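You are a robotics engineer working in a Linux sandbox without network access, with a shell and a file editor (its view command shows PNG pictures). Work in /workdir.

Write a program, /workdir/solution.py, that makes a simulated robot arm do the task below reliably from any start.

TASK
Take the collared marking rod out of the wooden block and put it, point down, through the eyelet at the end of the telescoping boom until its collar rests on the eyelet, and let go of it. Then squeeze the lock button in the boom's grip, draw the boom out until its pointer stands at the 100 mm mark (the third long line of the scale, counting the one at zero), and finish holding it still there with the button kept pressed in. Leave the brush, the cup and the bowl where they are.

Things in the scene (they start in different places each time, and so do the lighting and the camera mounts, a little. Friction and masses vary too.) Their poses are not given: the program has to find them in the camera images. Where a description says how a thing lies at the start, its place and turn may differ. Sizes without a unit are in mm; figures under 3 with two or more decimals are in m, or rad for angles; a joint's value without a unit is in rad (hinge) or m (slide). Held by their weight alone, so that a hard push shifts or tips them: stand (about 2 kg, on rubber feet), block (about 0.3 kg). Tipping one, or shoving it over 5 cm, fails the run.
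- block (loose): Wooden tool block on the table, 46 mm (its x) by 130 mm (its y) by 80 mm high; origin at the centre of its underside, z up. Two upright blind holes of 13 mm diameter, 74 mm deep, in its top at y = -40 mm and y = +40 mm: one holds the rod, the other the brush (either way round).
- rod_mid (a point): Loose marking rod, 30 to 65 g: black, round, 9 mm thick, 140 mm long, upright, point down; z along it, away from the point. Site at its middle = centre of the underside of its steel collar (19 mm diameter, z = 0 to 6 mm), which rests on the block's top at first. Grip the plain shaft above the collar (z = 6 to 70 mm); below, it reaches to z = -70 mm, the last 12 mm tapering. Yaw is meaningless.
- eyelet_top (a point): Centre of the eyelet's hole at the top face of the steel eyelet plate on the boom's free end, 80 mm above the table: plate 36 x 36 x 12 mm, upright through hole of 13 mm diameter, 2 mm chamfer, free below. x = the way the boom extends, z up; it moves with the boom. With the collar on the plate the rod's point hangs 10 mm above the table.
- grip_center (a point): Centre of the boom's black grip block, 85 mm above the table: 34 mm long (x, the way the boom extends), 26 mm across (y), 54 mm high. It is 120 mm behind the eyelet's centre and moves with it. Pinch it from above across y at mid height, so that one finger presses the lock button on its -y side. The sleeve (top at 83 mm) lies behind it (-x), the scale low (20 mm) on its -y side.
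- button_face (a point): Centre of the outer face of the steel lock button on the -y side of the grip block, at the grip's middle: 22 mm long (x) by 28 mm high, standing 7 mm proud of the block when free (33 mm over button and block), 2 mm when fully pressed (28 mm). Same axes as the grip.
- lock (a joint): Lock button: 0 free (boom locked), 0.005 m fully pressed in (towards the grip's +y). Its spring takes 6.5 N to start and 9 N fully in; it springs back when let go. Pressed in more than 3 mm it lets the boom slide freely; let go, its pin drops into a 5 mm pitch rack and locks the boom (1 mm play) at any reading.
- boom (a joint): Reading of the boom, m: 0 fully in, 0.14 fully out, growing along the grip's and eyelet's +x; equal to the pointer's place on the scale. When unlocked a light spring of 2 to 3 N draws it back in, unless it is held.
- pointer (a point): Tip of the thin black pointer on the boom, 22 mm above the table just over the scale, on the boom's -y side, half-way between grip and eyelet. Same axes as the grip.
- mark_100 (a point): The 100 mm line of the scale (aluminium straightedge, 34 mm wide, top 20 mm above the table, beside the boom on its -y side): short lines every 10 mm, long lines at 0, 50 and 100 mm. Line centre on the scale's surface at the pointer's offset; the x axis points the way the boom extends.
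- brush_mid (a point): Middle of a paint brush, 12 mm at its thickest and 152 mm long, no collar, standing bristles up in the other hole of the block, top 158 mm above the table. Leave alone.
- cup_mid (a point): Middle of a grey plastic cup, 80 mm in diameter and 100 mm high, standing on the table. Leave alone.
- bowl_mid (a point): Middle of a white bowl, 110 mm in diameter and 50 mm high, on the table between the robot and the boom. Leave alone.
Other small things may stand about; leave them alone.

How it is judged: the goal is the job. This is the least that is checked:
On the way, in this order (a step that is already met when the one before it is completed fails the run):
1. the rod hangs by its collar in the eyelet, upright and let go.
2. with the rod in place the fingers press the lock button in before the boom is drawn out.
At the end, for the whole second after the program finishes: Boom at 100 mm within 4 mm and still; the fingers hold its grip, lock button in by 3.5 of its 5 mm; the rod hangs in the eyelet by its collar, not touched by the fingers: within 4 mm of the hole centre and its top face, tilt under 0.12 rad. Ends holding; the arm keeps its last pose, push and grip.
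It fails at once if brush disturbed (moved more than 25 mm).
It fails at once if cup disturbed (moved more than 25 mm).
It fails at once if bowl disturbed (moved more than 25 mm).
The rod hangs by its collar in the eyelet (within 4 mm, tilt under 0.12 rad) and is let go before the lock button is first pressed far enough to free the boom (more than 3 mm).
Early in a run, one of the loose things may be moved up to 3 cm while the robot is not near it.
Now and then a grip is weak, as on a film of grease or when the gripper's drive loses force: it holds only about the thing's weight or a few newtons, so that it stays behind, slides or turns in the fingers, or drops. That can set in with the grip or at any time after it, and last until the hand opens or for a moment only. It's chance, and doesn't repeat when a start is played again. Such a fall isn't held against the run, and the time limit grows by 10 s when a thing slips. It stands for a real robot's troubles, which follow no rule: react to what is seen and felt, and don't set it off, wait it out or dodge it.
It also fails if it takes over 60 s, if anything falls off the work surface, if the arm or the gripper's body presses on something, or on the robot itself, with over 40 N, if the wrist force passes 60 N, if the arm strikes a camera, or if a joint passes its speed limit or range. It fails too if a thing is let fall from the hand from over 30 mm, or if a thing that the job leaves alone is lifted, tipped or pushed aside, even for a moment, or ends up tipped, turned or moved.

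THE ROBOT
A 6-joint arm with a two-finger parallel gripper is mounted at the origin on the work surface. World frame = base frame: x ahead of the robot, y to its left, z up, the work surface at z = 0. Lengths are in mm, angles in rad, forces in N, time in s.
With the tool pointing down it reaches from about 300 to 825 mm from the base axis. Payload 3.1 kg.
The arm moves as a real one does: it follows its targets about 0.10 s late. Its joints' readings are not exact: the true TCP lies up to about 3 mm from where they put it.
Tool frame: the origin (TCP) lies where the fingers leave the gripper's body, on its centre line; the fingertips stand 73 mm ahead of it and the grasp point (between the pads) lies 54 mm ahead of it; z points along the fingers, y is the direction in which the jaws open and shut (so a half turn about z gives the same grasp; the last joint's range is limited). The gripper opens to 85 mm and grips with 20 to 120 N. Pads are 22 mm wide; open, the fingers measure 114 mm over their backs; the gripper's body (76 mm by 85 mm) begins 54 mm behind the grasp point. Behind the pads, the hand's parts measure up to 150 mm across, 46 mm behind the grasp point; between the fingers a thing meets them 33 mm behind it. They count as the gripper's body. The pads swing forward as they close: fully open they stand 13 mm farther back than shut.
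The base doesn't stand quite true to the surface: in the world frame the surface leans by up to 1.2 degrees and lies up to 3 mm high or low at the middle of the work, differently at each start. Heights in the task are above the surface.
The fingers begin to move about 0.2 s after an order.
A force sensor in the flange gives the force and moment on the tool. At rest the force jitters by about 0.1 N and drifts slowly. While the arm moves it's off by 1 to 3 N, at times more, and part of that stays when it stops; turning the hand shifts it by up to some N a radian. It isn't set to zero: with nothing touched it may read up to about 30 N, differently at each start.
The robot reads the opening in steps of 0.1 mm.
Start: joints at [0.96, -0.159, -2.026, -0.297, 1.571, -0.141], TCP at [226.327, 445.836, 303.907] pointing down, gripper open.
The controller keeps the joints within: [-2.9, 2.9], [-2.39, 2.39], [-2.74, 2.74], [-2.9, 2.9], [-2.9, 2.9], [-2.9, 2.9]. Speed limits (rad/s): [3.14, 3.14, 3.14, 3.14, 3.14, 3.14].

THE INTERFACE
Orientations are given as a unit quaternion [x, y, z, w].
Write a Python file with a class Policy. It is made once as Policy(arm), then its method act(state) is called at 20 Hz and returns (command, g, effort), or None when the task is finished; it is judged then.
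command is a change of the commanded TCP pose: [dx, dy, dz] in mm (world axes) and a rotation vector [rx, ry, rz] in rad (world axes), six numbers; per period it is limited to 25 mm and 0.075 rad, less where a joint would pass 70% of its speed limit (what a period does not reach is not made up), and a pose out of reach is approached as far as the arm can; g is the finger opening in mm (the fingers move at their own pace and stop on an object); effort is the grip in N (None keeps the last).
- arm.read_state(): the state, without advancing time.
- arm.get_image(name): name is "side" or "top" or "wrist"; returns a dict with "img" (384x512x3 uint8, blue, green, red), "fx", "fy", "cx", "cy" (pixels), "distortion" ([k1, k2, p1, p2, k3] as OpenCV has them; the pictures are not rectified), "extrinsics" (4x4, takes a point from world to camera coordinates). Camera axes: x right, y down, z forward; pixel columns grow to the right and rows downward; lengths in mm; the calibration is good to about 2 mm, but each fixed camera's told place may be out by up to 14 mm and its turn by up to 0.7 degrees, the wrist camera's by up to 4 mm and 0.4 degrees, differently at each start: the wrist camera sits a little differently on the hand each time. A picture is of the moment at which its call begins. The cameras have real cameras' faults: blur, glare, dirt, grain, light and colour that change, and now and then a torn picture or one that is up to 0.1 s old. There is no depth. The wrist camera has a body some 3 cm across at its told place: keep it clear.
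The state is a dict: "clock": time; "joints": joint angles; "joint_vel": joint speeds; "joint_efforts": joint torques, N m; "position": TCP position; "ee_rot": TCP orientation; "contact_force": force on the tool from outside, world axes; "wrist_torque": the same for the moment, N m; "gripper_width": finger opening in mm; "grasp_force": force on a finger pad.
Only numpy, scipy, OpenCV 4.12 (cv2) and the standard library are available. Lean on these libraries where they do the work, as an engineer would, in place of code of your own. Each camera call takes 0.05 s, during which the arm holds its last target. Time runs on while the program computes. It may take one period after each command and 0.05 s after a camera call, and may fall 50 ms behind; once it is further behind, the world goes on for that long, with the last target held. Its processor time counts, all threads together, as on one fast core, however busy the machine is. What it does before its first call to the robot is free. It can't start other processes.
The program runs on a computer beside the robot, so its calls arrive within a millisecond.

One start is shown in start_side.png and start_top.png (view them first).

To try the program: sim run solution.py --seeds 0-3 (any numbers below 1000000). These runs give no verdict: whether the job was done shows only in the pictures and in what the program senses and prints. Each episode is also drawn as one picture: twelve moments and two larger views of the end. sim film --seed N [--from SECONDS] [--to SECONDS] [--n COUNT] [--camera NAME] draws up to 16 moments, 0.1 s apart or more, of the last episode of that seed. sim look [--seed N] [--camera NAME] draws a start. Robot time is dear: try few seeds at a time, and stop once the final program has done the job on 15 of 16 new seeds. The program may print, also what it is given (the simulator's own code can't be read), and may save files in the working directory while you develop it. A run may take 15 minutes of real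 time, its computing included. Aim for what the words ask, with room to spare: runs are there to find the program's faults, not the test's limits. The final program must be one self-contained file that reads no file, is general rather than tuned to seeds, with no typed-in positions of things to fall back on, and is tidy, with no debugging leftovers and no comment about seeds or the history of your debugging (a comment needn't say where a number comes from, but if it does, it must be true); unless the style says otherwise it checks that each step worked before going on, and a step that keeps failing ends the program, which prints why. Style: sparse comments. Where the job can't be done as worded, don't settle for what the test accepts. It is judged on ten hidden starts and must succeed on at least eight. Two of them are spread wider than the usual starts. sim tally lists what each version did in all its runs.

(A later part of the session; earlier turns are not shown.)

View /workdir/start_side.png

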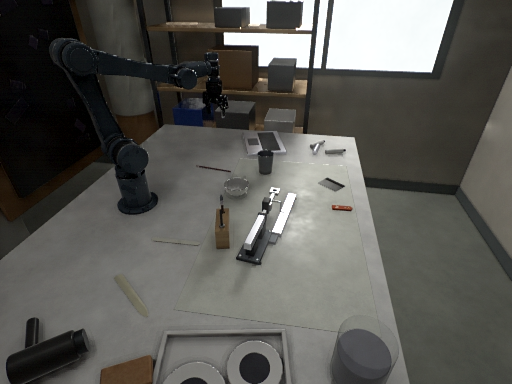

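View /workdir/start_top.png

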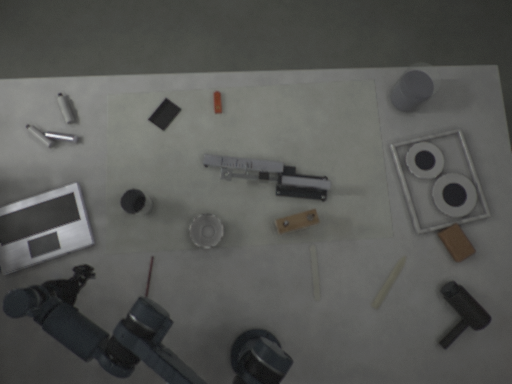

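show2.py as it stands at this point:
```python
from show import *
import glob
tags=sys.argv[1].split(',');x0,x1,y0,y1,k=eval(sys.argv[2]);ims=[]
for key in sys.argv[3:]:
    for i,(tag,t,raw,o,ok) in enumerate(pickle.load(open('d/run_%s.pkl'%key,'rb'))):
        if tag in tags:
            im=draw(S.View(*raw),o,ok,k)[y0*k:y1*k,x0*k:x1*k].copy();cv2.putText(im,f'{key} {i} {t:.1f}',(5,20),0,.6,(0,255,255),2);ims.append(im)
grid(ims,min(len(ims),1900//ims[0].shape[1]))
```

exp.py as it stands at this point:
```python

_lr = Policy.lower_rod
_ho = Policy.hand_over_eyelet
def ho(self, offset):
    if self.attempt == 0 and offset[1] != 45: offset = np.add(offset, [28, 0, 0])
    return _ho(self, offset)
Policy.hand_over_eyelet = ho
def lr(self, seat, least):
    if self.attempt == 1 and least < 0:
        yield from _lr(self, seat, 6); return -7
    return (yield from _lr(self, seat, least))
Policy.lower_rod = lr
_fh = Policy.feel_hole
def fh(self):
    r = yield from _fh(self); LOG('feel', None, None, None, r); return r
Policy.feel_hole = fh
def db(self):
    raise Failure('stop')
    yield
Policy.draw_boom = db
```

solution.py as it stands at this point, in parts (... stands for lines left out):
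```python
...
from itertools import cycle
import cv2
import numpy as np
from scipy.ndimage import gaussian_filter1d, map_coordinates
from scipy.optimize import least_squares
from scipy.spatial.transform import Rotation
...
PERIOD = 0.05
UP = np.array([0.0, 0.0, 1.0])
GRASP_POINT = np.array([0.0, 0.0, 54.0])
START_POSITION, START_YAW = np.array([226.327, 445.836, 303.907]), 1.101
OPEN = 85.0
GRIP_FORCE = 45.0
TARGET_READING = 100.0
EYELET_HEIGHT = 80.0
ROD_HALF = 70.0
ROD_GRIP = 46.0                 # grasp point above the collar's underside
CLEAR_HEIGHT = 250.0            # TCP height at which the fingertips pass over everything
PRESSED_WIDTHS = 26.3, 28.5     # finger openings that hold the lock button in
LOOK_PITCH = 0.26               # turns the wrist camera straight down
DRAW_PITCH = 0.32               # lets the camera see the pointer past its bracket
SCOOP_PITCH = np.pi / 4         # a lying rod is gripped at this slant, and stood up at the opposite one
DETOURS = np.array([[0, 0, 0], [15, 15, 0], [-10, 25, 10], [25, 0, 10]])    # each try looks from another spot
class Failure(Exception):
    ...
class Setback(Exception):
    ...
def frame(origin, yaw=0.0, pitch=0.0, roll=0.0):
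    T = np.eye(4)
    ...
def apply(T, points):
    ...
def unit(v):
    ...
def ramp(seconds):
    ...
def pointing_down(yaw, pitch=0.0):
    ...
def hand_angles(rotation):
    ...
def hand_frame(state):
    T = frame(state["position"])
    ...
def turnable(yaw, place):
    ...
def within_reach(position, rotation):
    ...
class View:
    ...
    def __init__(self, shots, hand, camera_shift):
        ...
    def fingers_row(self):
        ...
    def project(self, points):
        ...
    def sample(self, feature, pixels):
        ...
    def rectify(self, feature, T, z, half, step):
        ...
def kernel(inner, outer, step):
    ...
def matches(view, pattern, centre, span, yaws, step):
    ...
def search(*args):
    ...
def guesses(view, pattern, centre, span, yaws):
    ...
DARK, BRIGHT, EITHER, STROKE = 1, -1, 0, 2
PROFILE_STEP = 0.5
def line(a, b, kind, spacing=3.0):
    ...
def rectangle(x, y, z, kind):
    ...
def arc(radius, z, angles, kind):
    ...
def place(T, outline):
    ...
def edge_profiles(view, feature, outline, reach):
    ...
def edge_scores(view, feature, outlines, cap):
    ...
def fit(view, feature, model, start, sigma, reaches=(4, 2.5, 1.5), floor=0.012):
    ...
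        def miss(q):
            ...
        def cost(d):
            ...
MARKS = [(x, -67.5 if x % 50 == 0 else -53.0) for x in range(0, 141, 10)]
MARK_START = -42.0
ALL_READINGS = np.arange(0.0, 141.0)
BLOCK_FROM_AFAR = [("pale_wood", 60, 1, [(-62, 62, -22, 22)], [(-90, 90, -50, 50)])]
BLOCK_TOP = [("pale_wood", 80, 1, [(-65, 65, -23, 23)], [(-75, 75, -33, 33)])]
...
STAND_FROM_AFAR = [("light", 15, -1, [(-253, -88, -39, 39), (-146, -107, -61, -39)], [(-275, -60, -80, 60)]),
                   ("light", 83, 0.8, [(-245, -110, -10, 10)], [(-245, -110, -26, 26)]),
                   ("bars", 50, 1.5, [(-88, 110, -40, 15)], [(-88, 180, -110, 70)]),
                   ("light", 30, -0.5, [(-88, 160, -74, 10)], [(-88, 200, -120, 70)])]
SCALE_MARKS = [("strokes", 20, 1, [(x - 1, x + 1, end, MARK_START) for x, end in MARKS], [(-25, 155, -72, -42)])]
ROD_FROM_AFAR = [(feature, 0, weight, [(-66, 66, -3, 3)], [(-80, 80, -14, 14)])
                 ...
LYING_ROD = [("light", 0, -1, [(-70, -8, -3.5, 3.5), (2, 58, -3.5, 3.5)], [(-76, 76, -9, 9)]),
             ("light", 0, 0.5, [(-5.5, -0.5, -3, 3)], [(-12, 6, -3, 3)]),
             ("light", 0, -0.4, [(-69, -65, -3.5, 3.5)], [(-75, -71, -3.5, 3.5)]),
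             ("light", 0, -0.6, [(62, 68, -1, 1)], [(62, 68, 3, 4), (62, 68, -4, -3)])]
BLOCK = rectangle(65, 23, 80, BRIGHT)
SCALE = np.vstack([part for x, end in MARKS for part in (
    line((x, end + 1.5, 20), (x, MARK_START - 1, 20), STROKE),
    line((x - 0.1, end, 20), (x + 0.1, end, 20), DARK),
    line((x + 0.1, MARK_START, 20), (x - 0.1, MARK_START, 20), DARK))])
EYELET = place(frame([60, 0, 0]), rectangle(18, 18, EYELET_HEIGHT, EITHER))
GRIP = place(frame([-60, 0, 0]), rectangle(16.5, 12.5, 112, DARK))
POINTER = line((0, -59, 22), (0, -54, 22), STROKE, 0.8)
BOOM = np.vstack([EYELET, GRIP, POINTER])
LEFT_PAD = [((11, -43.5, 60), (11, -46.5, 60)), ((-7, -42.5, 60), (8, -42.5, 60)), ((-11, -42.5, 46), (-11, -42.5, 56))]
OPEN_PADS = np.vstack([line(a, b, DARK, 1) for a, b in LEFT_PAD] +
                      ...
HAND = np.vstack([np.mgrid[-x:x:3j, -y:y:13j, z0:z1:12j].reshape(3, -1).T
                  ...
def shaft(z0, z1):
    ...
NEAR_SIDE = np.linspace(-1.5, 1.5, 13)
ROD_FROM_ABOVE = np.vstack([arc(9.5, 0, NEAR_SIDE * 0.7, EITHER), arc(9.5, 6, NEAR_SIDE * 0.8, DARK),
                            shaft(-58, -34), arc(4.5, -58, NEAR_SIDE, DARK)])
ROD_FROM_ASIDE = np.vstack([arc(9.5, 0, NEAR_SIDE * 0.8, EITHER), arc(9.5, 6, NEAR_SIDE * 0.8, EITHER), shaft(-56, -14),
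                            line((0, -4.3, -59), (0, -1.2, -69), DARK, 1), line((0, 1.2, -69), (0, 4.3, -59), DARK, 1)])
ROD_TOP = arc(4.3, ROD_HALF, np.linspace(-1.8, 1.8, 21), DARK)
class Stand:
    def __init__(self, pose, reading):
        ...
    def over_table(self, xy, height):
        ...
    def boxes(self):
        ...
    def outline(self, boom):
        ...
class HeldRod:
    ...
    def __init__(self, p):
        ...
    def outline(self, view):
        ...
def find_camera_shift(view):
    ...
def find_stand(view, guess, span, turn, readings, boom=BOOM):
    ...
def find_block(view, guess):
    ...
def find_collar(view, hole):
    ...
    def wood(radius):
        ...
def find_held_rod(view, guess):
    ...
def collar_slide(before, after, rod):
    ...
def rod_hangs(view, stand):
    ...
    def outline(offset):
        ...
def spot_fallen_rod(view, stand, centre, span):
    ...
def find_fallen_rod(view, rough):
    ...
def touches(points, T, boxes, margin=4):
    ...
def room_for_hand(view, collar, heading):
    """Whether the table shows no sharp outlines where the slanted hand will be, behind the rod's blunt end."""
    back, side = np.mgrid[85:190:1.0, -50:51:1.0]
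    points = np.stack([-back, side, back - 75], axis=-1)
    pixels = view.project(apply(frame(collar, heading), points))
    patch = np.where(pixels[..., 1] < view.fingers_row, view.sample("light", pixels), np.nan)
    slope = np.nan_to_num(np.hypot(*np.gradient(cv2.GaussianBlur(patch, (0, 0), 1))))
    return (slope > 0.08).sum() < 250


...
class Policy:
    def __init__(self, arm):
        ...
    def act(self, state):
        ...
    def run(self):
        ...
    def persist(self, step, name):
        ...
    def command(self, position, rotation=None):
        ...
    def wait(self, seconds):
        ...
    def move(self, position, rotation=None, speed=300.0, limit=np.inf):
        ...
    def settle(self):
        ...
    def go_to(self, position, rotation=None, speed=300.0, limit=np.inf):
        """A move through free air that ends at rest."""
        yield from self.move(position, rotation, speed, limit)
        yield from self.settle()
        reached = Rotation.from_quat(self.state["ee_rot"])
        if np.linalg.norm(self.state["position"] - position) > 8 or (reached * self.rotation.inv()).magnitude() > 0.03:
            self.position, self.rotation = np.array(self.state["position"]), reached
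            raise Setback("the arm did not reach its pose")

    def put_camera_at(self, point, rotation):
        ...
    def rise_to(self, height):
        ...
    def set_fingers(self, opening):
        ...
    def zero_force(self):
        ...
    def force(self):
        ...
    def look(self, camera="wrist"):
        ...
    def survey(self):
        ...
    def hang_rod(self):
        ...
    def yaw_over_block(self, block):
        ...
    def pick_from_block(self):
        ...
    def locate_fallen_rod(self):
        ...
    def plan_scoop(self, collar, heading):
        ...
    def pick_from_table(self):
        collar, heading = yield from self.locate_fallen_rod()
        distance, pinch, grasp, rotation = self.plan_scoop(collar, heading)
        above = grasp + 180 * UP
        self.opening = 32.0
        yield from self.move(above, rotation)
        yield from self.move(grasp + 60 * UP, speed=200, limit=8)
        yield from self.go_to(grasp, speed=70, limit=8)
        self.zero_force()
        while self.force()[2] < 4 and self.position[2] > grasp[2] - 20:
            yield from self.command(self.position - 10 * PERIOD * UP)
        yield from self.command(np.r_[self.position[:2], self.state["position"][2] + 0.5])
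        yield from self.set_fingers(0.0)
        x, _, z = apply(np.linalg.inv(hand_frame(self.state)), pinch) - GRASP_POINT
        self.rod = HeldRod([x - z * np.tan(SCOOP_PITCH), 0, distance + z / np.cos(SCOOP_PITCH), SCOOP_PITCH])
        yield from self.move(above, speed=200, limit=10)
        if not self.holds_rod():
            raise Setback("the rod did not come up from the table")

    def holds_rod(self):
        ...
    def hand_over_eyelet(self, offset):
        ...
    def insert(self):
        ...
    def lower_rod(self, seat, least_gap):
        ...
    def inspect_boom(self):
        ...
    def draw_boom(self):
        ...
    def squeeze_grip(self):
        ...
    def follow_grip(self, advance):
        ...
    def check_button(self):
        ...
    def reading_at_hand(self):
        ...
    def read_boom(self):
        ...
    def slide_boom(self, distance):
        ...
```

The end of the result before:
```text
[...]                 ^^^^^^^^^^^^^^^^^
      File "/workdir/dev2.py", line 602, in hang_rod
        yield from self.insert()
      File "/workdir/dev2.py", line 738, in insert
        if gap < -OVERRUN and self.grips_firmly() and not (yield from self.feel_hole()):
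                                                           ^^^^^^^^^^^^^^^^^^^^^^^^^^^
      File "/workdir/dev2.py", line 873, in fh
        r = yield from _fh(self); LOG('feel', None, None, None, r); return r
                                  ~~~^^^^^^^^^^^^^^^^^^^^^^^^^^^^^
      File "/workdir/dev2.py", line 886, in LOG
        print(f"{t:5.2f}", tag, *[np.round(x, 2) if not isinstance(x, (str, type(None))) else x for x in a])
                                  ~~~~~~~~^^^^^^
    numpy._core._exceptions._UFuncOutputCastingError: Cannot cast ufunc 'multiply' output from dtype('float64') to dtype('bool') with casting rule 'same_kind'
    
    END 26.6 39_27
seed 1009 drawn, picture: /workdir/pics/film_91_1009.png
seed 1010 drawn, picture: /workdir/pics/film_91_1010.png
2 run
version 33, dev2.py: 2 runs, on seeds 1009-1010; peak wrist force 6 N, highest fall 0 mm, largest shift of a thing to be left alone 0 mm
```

```bash
cd /workdir && sed -i "s/None, None, None, r)/None, None, None, str(r))/" exp.py; cat work.py exp.py shim.py > dev2.py; sim run dev2.py --seeds 1010 | grep -v ' at ' | tail -18; sim tally | tail -1
python3 - <<'E'
import pickle,glob,numpy as np,work as S
S.LOG=lambda *a:None
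for f in sorted(glob.glob('/workdir/d/run_*.pkl')):
    L=pickle.load(open(f,'rb'));n=len(S.SCALE)
    for tag,t,raw,o,ok in L:
        if tag=='stand' and len(o)-n==48:
            v=S.View(*raw)
            A=S.SCALE[:,:3];B=o[:n,:3]
            from scipy.spatial.transform import Rotation as R
            r=R.align_vectors(B-B.mean(0),A-A.mean(0))[0];org=B.mean(0)-r.apply(A.mean(0))
            g=S.Stand(np.r_[org,r.as_euler('ZYX')],0);e=o[n:,:3].mean(0)
            try: s=S.find_stand(v,g,40,.105,S.ALL_READINGS,S.EYELET);print(f[-12:],round(np.linalg.norm(s.eyelet-e),1),end='; ')
            except S.Setback: print(f[-12:],'REJ',end='; ')
E
```

```text
     9.17 collar 0.89 [-0.04 -0.18] 0.83
    11.92 gripped 0.06 47.94 7.62 44.74
    13.32 slid [ 5 24] 0.87
    16.78 held [-0.06 -0.34 44.69] 1.11 0.17 0.84
    16.85 stand [559.71  89.98   3.23] [109.57  -0.29  -1.25] 24.44 0.91 0.9 0.0
    22.40 lowered -6.41 [-0.97  0.11  1.04] 7.62 44.75
    26.20 feel False
    27.2 s, hanging the rod in the eyelet: the rod went down beside the eyelet
    28.68 held [-0.17 -0.28 44.68] 1.19 0.18 0.89
    28.77 stand [559.81  90.01   2.96] [109.7   -0.46  -1.85] 25.07 0.9 0.77 0.92
    33.27 lowered -7 [-0.77  0.46 -0.16] 7.62 44.82
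    35.12 feel True
    38.35 stand [560.24  89.73   2.84] [109.51  -0.35  -1.33] 25.07 0.91 0.89 0.91
    38.35 hangs [0.25 0.18] 0.18 1.0
    Gave up: stop
    END 38.1 39_27
seed 1010 drawn, picture: /workdir/pics/film_92_1010.png
1 run
version 34, dev2.py: 1 runs, on seeds 1010; peak wrist force 6 N, highest fall 0 mm, largest shift of a thing to be left alone 0 mm
un_10_40.pkl 0.5; un_14_47.pkl 0.6; n_19_113.pkl 0.2; un_20_89.pkl 0.2; un_22_68.pkl 0.3; un_25_16.pkl 0.2; run_25_3.pkl 0.4; un_29_65.pkl 1.5; run_2_15.pkl 0.5; /run_2_2.pkl 0.6; un_30_58.pkl 0.7; un_34_22.pkl 0.6; un_39_27.pkl 0.2; un_39_27.pkl 0.7; un_40_28.pkl 0.4; /run_5_9.pkl 0.6; run_7_11.pkl 0.8; run_8_57.pkl 0.0;
```

```bash
cd /workdir && cat > exp.py <<'E'

_ho = Policy.hand_over_eyelet
def ho(self, offset):
    if self.attempt == 0 and offset[1] != 45: offset = np.add(offset, [25, 0, 0])
    return _ho(self, offset)
Policy.hand_over_eyelet = ho
_fh = Policy.feel_hole
def fh(self):
    if self.attempt == 0: return True
    return (yield from _fh(self))
Policy.feel_hole = fh
E
cat work.py exp.py shim.py > dev2.py; sim run dev2.py --seeds 1010 | grep -v ' at ' | tail -32; sim tally | tail -1
```

```text
    14.51  !! w 7.6->8.6 f 45->10 [426. -87. 328.]
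    16.65 held [-0.09 -0.28 47.79] 1.11 0.17 0.91
    16.71 stand [559.52  89.95   3.65] [109.55  -0.31  -1.24] 24.49 0.89 0.98 0.0
    21.46 lowered 2.59 [-1.72 -0.77  7.23] 7.62 46.03
    24.46 stand [560.36  89.96   3.15] [109.36  -0.21  -1.04] 24.38 0.87 0.96 0.82
    24.52 hangs [-6.08  3.23] 0.18 0.67
    24.3 s, hanging the rod in the eyelet: the rod is not in the eyelet
    26.57 stand [560.28  89.93   2.67] [109.24  -0.09  -1.12] 24.38 0.88 0.86 0.74
    26.57 hangs [3.04 5.07] 0.07 0.57
    28.68 spot 0.47 [507.84 241.5    9.49   1.99]
    31.11 lying 1.87 [516.47 217.48   9.49   5.1 ] 1.36
    31.11 room 114 0.14
    31.11 room 175 0.52
    37.3 s, hanging the rod in the eyelet: the hand met something on its way
    42.87 stand [560.35  90.08   2.93] [109.12  -0.24  -1.14] 24.19 0.8 0.92 0.79
    42.87 hangs [ 1.83 -3.64] 0.19 0.48
    44.73 spot 0.45 [506.33 240.89  10.01   1.99]
    47.17 lying 1.87 [516.34 217.43  10.01   5.1 ] 1.32
    47.17 room 117 0.15
    47.17 room 195 0.46
    53.4 s, hanging the rod in the eyelet: the hand met something on its way
    58.87 stand [560.34  89.96   2.6 ] [109.38  -0.15  -1.06] 24.17 0.93 0.75 0.91
    58.92 hangs [6.   5.42] 0.18 0.67
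    60.94 spot 0.46 [507.77 241.09   9.62   1.99]
    63.42 lying 1.87 [516.21 217.53   9.62   5.1 ] 1.36
    63.42 room 117 0.15
    63.42 room 191 0.46
    69.6 s, hanging the rod in the eyelet: the hand met something on its way
    Gave up: hanging the rod in the eyelet failed 4 times; last, the hand met something on its way
    END 69.6 39_27
seed 1010 drawn, picture: /workdir/pics/film_93_1010.png
1 run
version 35, dev2.py: 1 runs, on seeds 1010; peak wrist force 26 N, highest fall 37 mm, largest shift of a thing to be left alone 4 mm
```

```bash
cd /workdir && sim film --seed 1010 --from 35 --to 36.6 --n 4 --camera wrist;  sim film --seed 1010 --from 35 --to 36.6 --n 4 --camera side; sim film --seed 1010 --from 35 --to 36.6 --n 4 --camera top; python3 -c "
import cv2,numpy as np
ims=[cv2.imread(f'pics/part_{i}_1010.png') for i in (8,9,10)];print([i.shape for i in ims]);cv2.imwrite('m.png',np.vstack(ims))"
```

View /workdir/m.png

```text
picture: /workdir/pics/part_8_1010.png
picture: /workdir/pics/part_9_1010.png
picture: /workdir/pics/part_10_1010.png
[(900, 1200, 3), (900, 1200, 3), (900, 1200, 3)]
```

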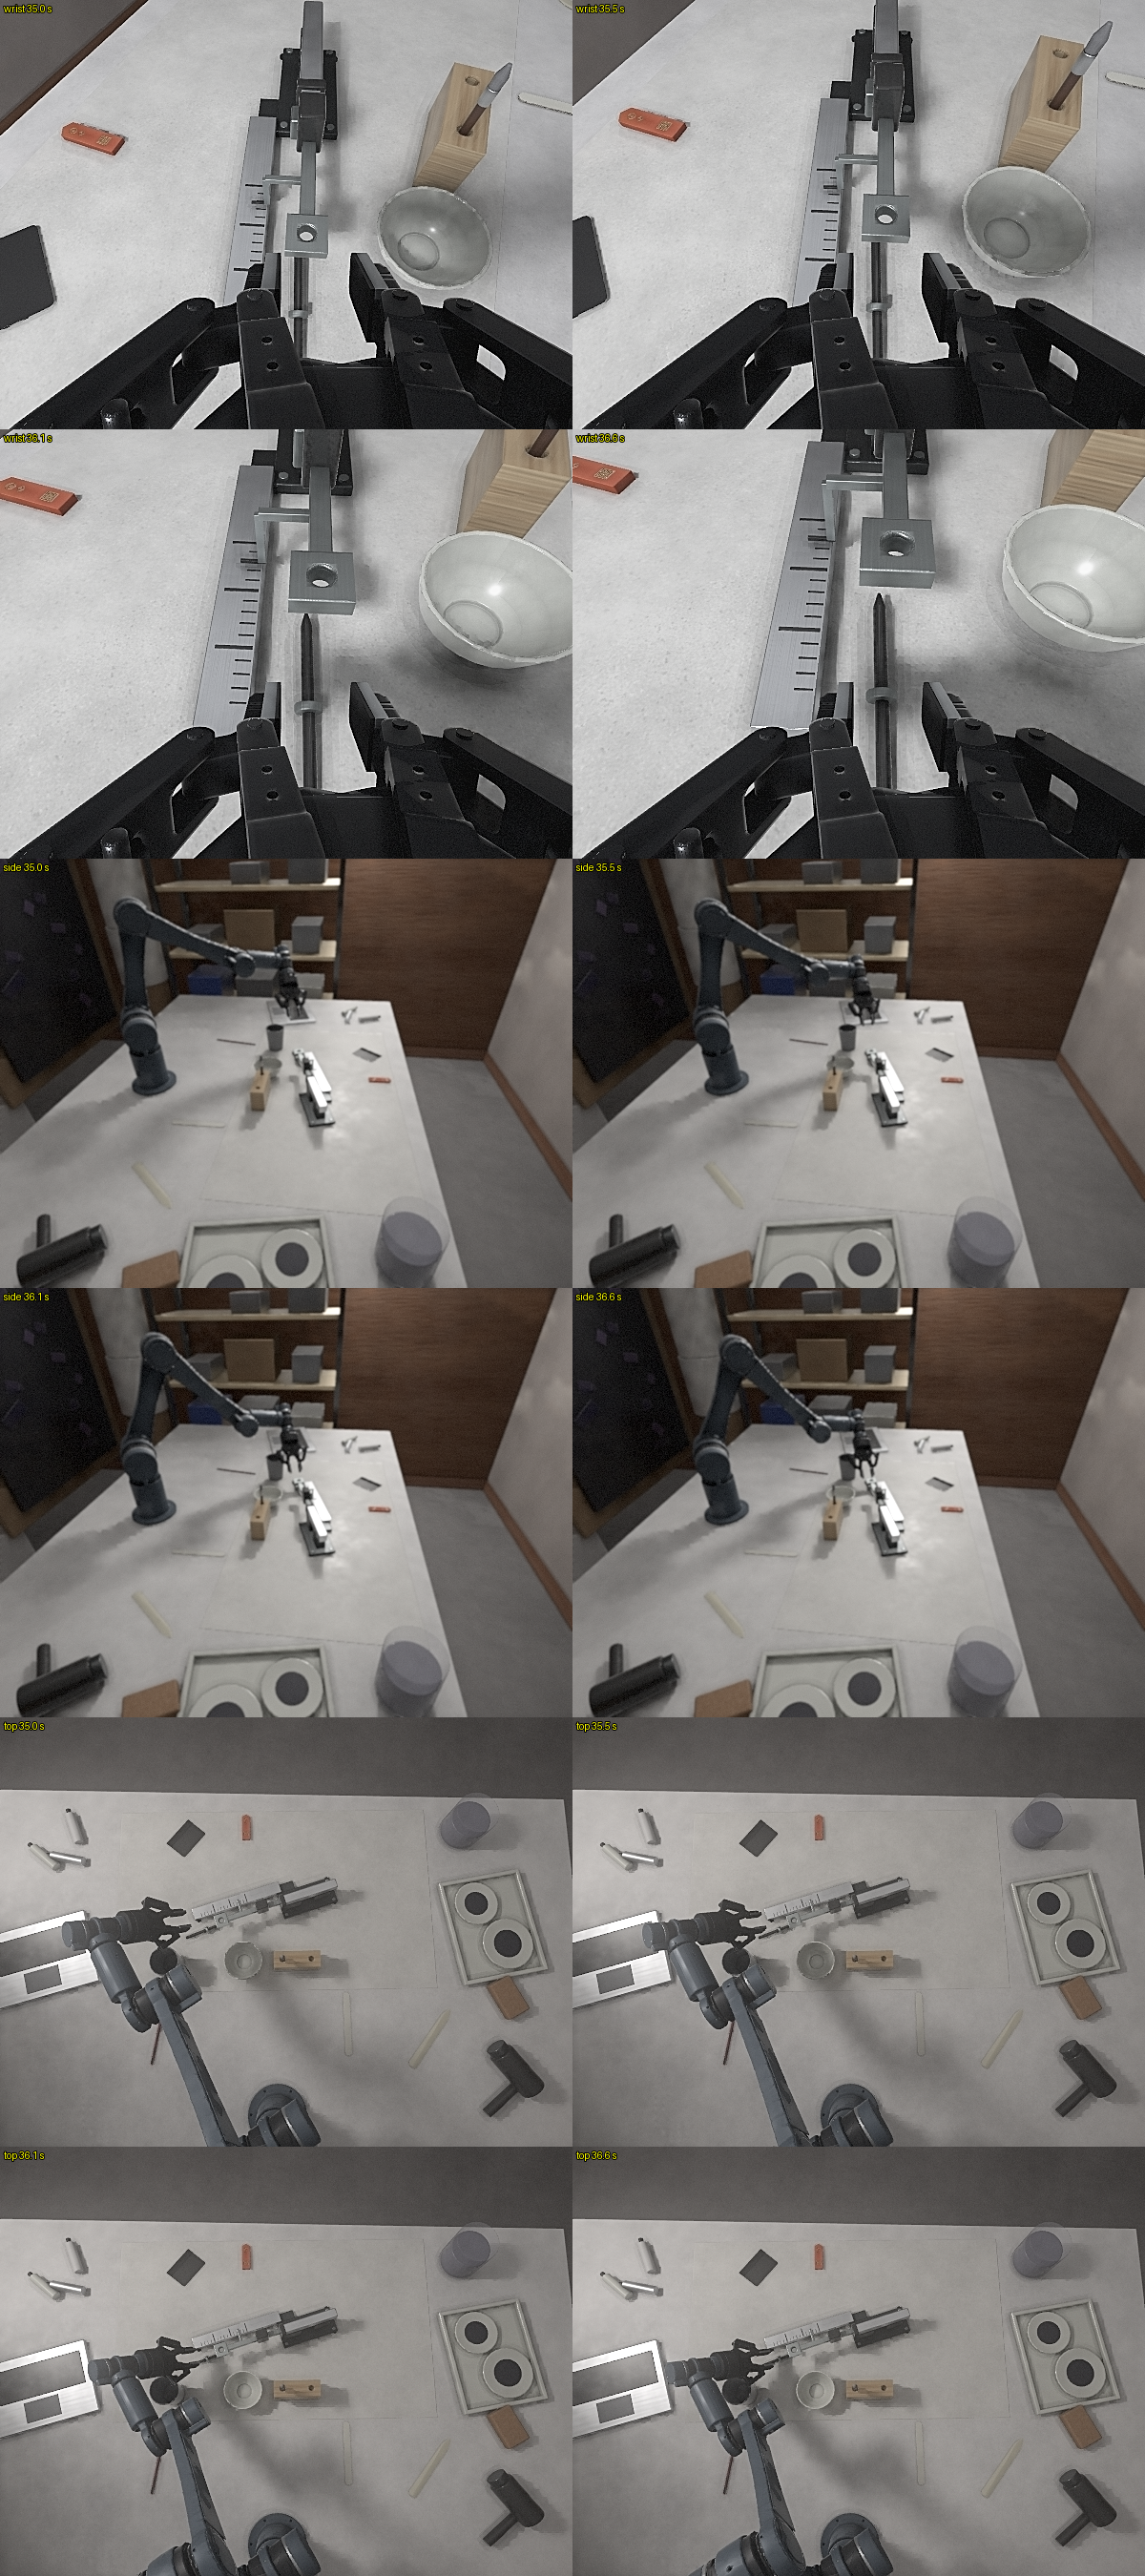

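```bash
cd /workdir && python3 - <<'E'
s=open('work.py').read()
def rep(a,b):
    global s
    assert s.count(a)==1,(s.count(a),a)
    s=s.replace(a,b)
rep('''np.mgrid[85:190:1.0, -50:51:1.0]
''','''np.mgrid[85:190:1.0, -80:81:1.0]
''')
rep('''    patch = np.where(pixels[..., 1] < view.fingers_row, view.sample("light", pixels), np.nan)
''','''    swept = (np.abs(side) < 0.6 * back) & (pixels[..., 1] < view.fingers_row)
    patch = np.where(swept, view.sample("light", pixels), np.nan)
''')
rep('''        yield from self.move(grasp + 60 * UP, speed=200, limit=8)
        yield from self.go_to(grasp, speed=70, limit=8)
''','''        try:
            yield from self.move(grasp + 60 * UP, speed=200, limit=8)
            yield from self.go_to(grasp, speed=70, limit=8)
        except Setback as setback:
            raise Failure(f"{setback} to the fallen rod") from None
''')
rep('''"the arm did not reach its pose"''','''"the arm stopped short on its way"''')
open('work.py','w').write(s)
import pickle,glob,numpy as np,work as S
S.LOG=lambda *a:print('   ',a[0],a[4:6]) if a[0]=='room' else None
for f in sorted(glob.glob('/workdir/d/run_*.pkl')):
    L=pickle.load(open(f,'rb'))
    for i,(tag,t,raw,o,ok) in enumerate(L):
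        if tag=='lying':
            ax=o[30:,:3];d=S.unit(ax[-1]-ax[0]);c=ax[0]-1.5*d;h=np.arctan2(d[1],d[0])
            print(f,[S.room_for_hand(S.View(*r),c,h) for r in (L[i-1][2],raw)]);break
E
```

```text
    room (np.int64(540), np.float32(0.28712332))
    room (np.int64(388), np.float32(0.42652902))
/workdir/d/run_28_44.pkl [np.False_, np.False_]
    room (np.int64(1399), np.float32(0.38374877))
    room (np.int64(1155), np.float32(0.36334303))
/workdir/d/run_32_4.pkl [np.False_, np.False_]
    room (np.int64(104), np.float32(0.14513704))
    room (np.int64(238), np.float32(0.5163042))
/workdir/d/run_39_27.pkl [np.True_, np.True_]
    room (np.int64(151), np.float32(0.110272855))
    room (np.int64(156), np.float32(0.12560365))
/workdir/d/run_39_28.pkl [np.True_, np.True_]
    room (np.int64(156), np.float32(0.3869477))
    room (np.int64(250), np.float32(0.48895165))
/workdir/d/run_57_15.pkl [np.True_, np.False_]
```

```bash
cd /workdir && sed -i 's/(slope > 0.08).sum() < 250/(slope > 0.08).sum() < 200/' work.py && grep -v 'LOG(' work.py > solution.py && python3 -m py_compile solution.py && sim run solution.py --seeds 2000-2007 | grep -v drawn; sim tally | tail -1
```

```text
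seed 2000: ran (35.78 s, 0.68 s of it while the program computed)
  peaks (forces smoothed over 0.04 s; joint_speed as a share of its limit): {'wrist_N': 22.79, 'joint_speed': 0.31}
  printed:
    Done: the rod hangs in the eyelet and the boom is held at 100.1 mm.
seed 2001: ran (33.45 s, 0.6 s of it while the program computed)
  peaks (forces smoothed over 0.04 s; joint_speed as a share of its limit): {'wrist_N': 26.0, 'joint_speed': 0.32}
  printed:
    Done: the rod hangs in the eyelet and the boom is held at 100.0 mm.
seed 2002: ran (33.74 s, 0.54 s of it while the program computed)
  peaks (forces smoothed over 0.04 s; joint_speed as a share of its limit): {'wrist_N': 21.54, 'joint_speed': 0.24}
  printed:
    Done: the rod hangs in the eyelet and the boom is held at 99.7 mm.
seed 2003: ran (43.06 s, 0.26 s of it while the program computed)
  peaks (forces smoothed over 0.04 s; joint_speed as a share of its limit): {'wrist_N': 2.95, 'joint_speed': 0.37}
  printed:
    14.1 s, hanging the rod in the eyelet: the rod did not come up with the hand
    23.4 s, hanging the rod in the eyelet: the rod did not come up with the hand
    32.5 s, hanging the rod in the eyelet: the rod did not come up with the hand
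    41.8 s, hanging the rod in the eyelet: the rod did not come up with the hand
    Gave up: hanging the rod in the eyelet failed 4 times; last, the rod did not come up with the hand
seed 2004: ran (33.77 s, 0.57 s of it while the program computed)
  peaks (forces smoothed over 0.04 s; joint_speed as a share of its limit): {'wrist_N': 21.91, 'joint_speed': 0.47}
  printed:
    Done: the rod hangs in the eyelet and the boom is held at 100.0 mm.
seed 2005: ran (34.48 s, 0.58 s of it while the program computed)
  peaks (forces smoothed over 0.04 s; joint_speed as a share of its limit): {'wrist_N': 21.79, 'joint_speed': 0.25}
  printed:
    Done: the rod hangs in the eyelet and the boom is held at 100.2 mm.
seed 2006: ran (33.02 s, 0.82 s of it while the program computed)
  peaks (forces smoothed over 0.04 s; joint_speed as a share of its limit): {'wrist_N': 24.7, 'joint_speed': 0.27}
  printed:
    Done: the rod hangs in the eyelet and the boom is held at 100.1 mm.
seed 2007: ran (34.62 s, 0.67 s of it while the program computed)
  peaks (forces smoothed over 0.04 s; joint_speed as a share of its limit): {'wrist_N': 14.73, 'joint_speed': 0.29}
  printed:
    Done: the rod hangs in the eyelet and the boom is held at 100.1 mm.
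8 run
version 36, solution.py as it stands: 8 runs, on seeds 2000-2007; peak wrist force 26 N, highest fall 0 mm, largest shift of a thing to be left alone 2 mm
```

```bash
cd /workdir && cat > exp.py <<'E'

_cs = collar_slide
def collar_slide(b, a, rod):
    LOG('slid0', b, place(b.hand @ frame(rod.collar + 6 * rod.axis), arc(9.5, 0, np.arange(0, 6.3, .5), 1)), None)
    return _cs(b, a, rod)
def once(self, step, name):
    self.attempt, self.detour = 0, DETOURS[0]
    try: yield from step()
    except Setback as e: raise Failure(str(e))
Policy.persist = once
E
cat work.py exp.py shim.py > dev2.py; sim run dev2.py --seeds 2003 | grep -v ' at ' | tee out.txt; python3 show2.py slid0,slid 220,320,170,270,8 $(awk '/END/{print $3}' out.txt)
```

View /workdir/m.png

```text
seed 2003: ran (15.39 s, 0.29 s of it while the program computed)
  peaks (forces smoothed over 0.04 s; joint_speed as a share of its limit): {'wrist_N': 2.96, 'joint_speed': 0.37}
  printed:
     4.17 shift [ 1.36  1.77 -2.56] 0.89
     4.44 stand [ 573.04 -104.57   -1.61] [109.96   0.61  -0.43] 54.78 1.0 0.99 0.77
     6.89 block [ 405.14 -292.75   -3.37    1.41] 1.0
     6.89 collar 0.72 [ 0.32 -0.62] 0.79
     6.89 collar 0.05 [-3.18  1.83] 0.38
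     8.04 collar 0.78 [ 0.11 -0.57] 0.79
    10.94 gripped 0.08 48.09 7.62 44.77
    12.34 slid0
    12.34 slid [8 5] 0.8
    Gave up: the rod did not come up with the hand
    END 14.1 25_11
seed 2003 drawn, picture: /workdir/pics/film_102_2003.png
1 run
```

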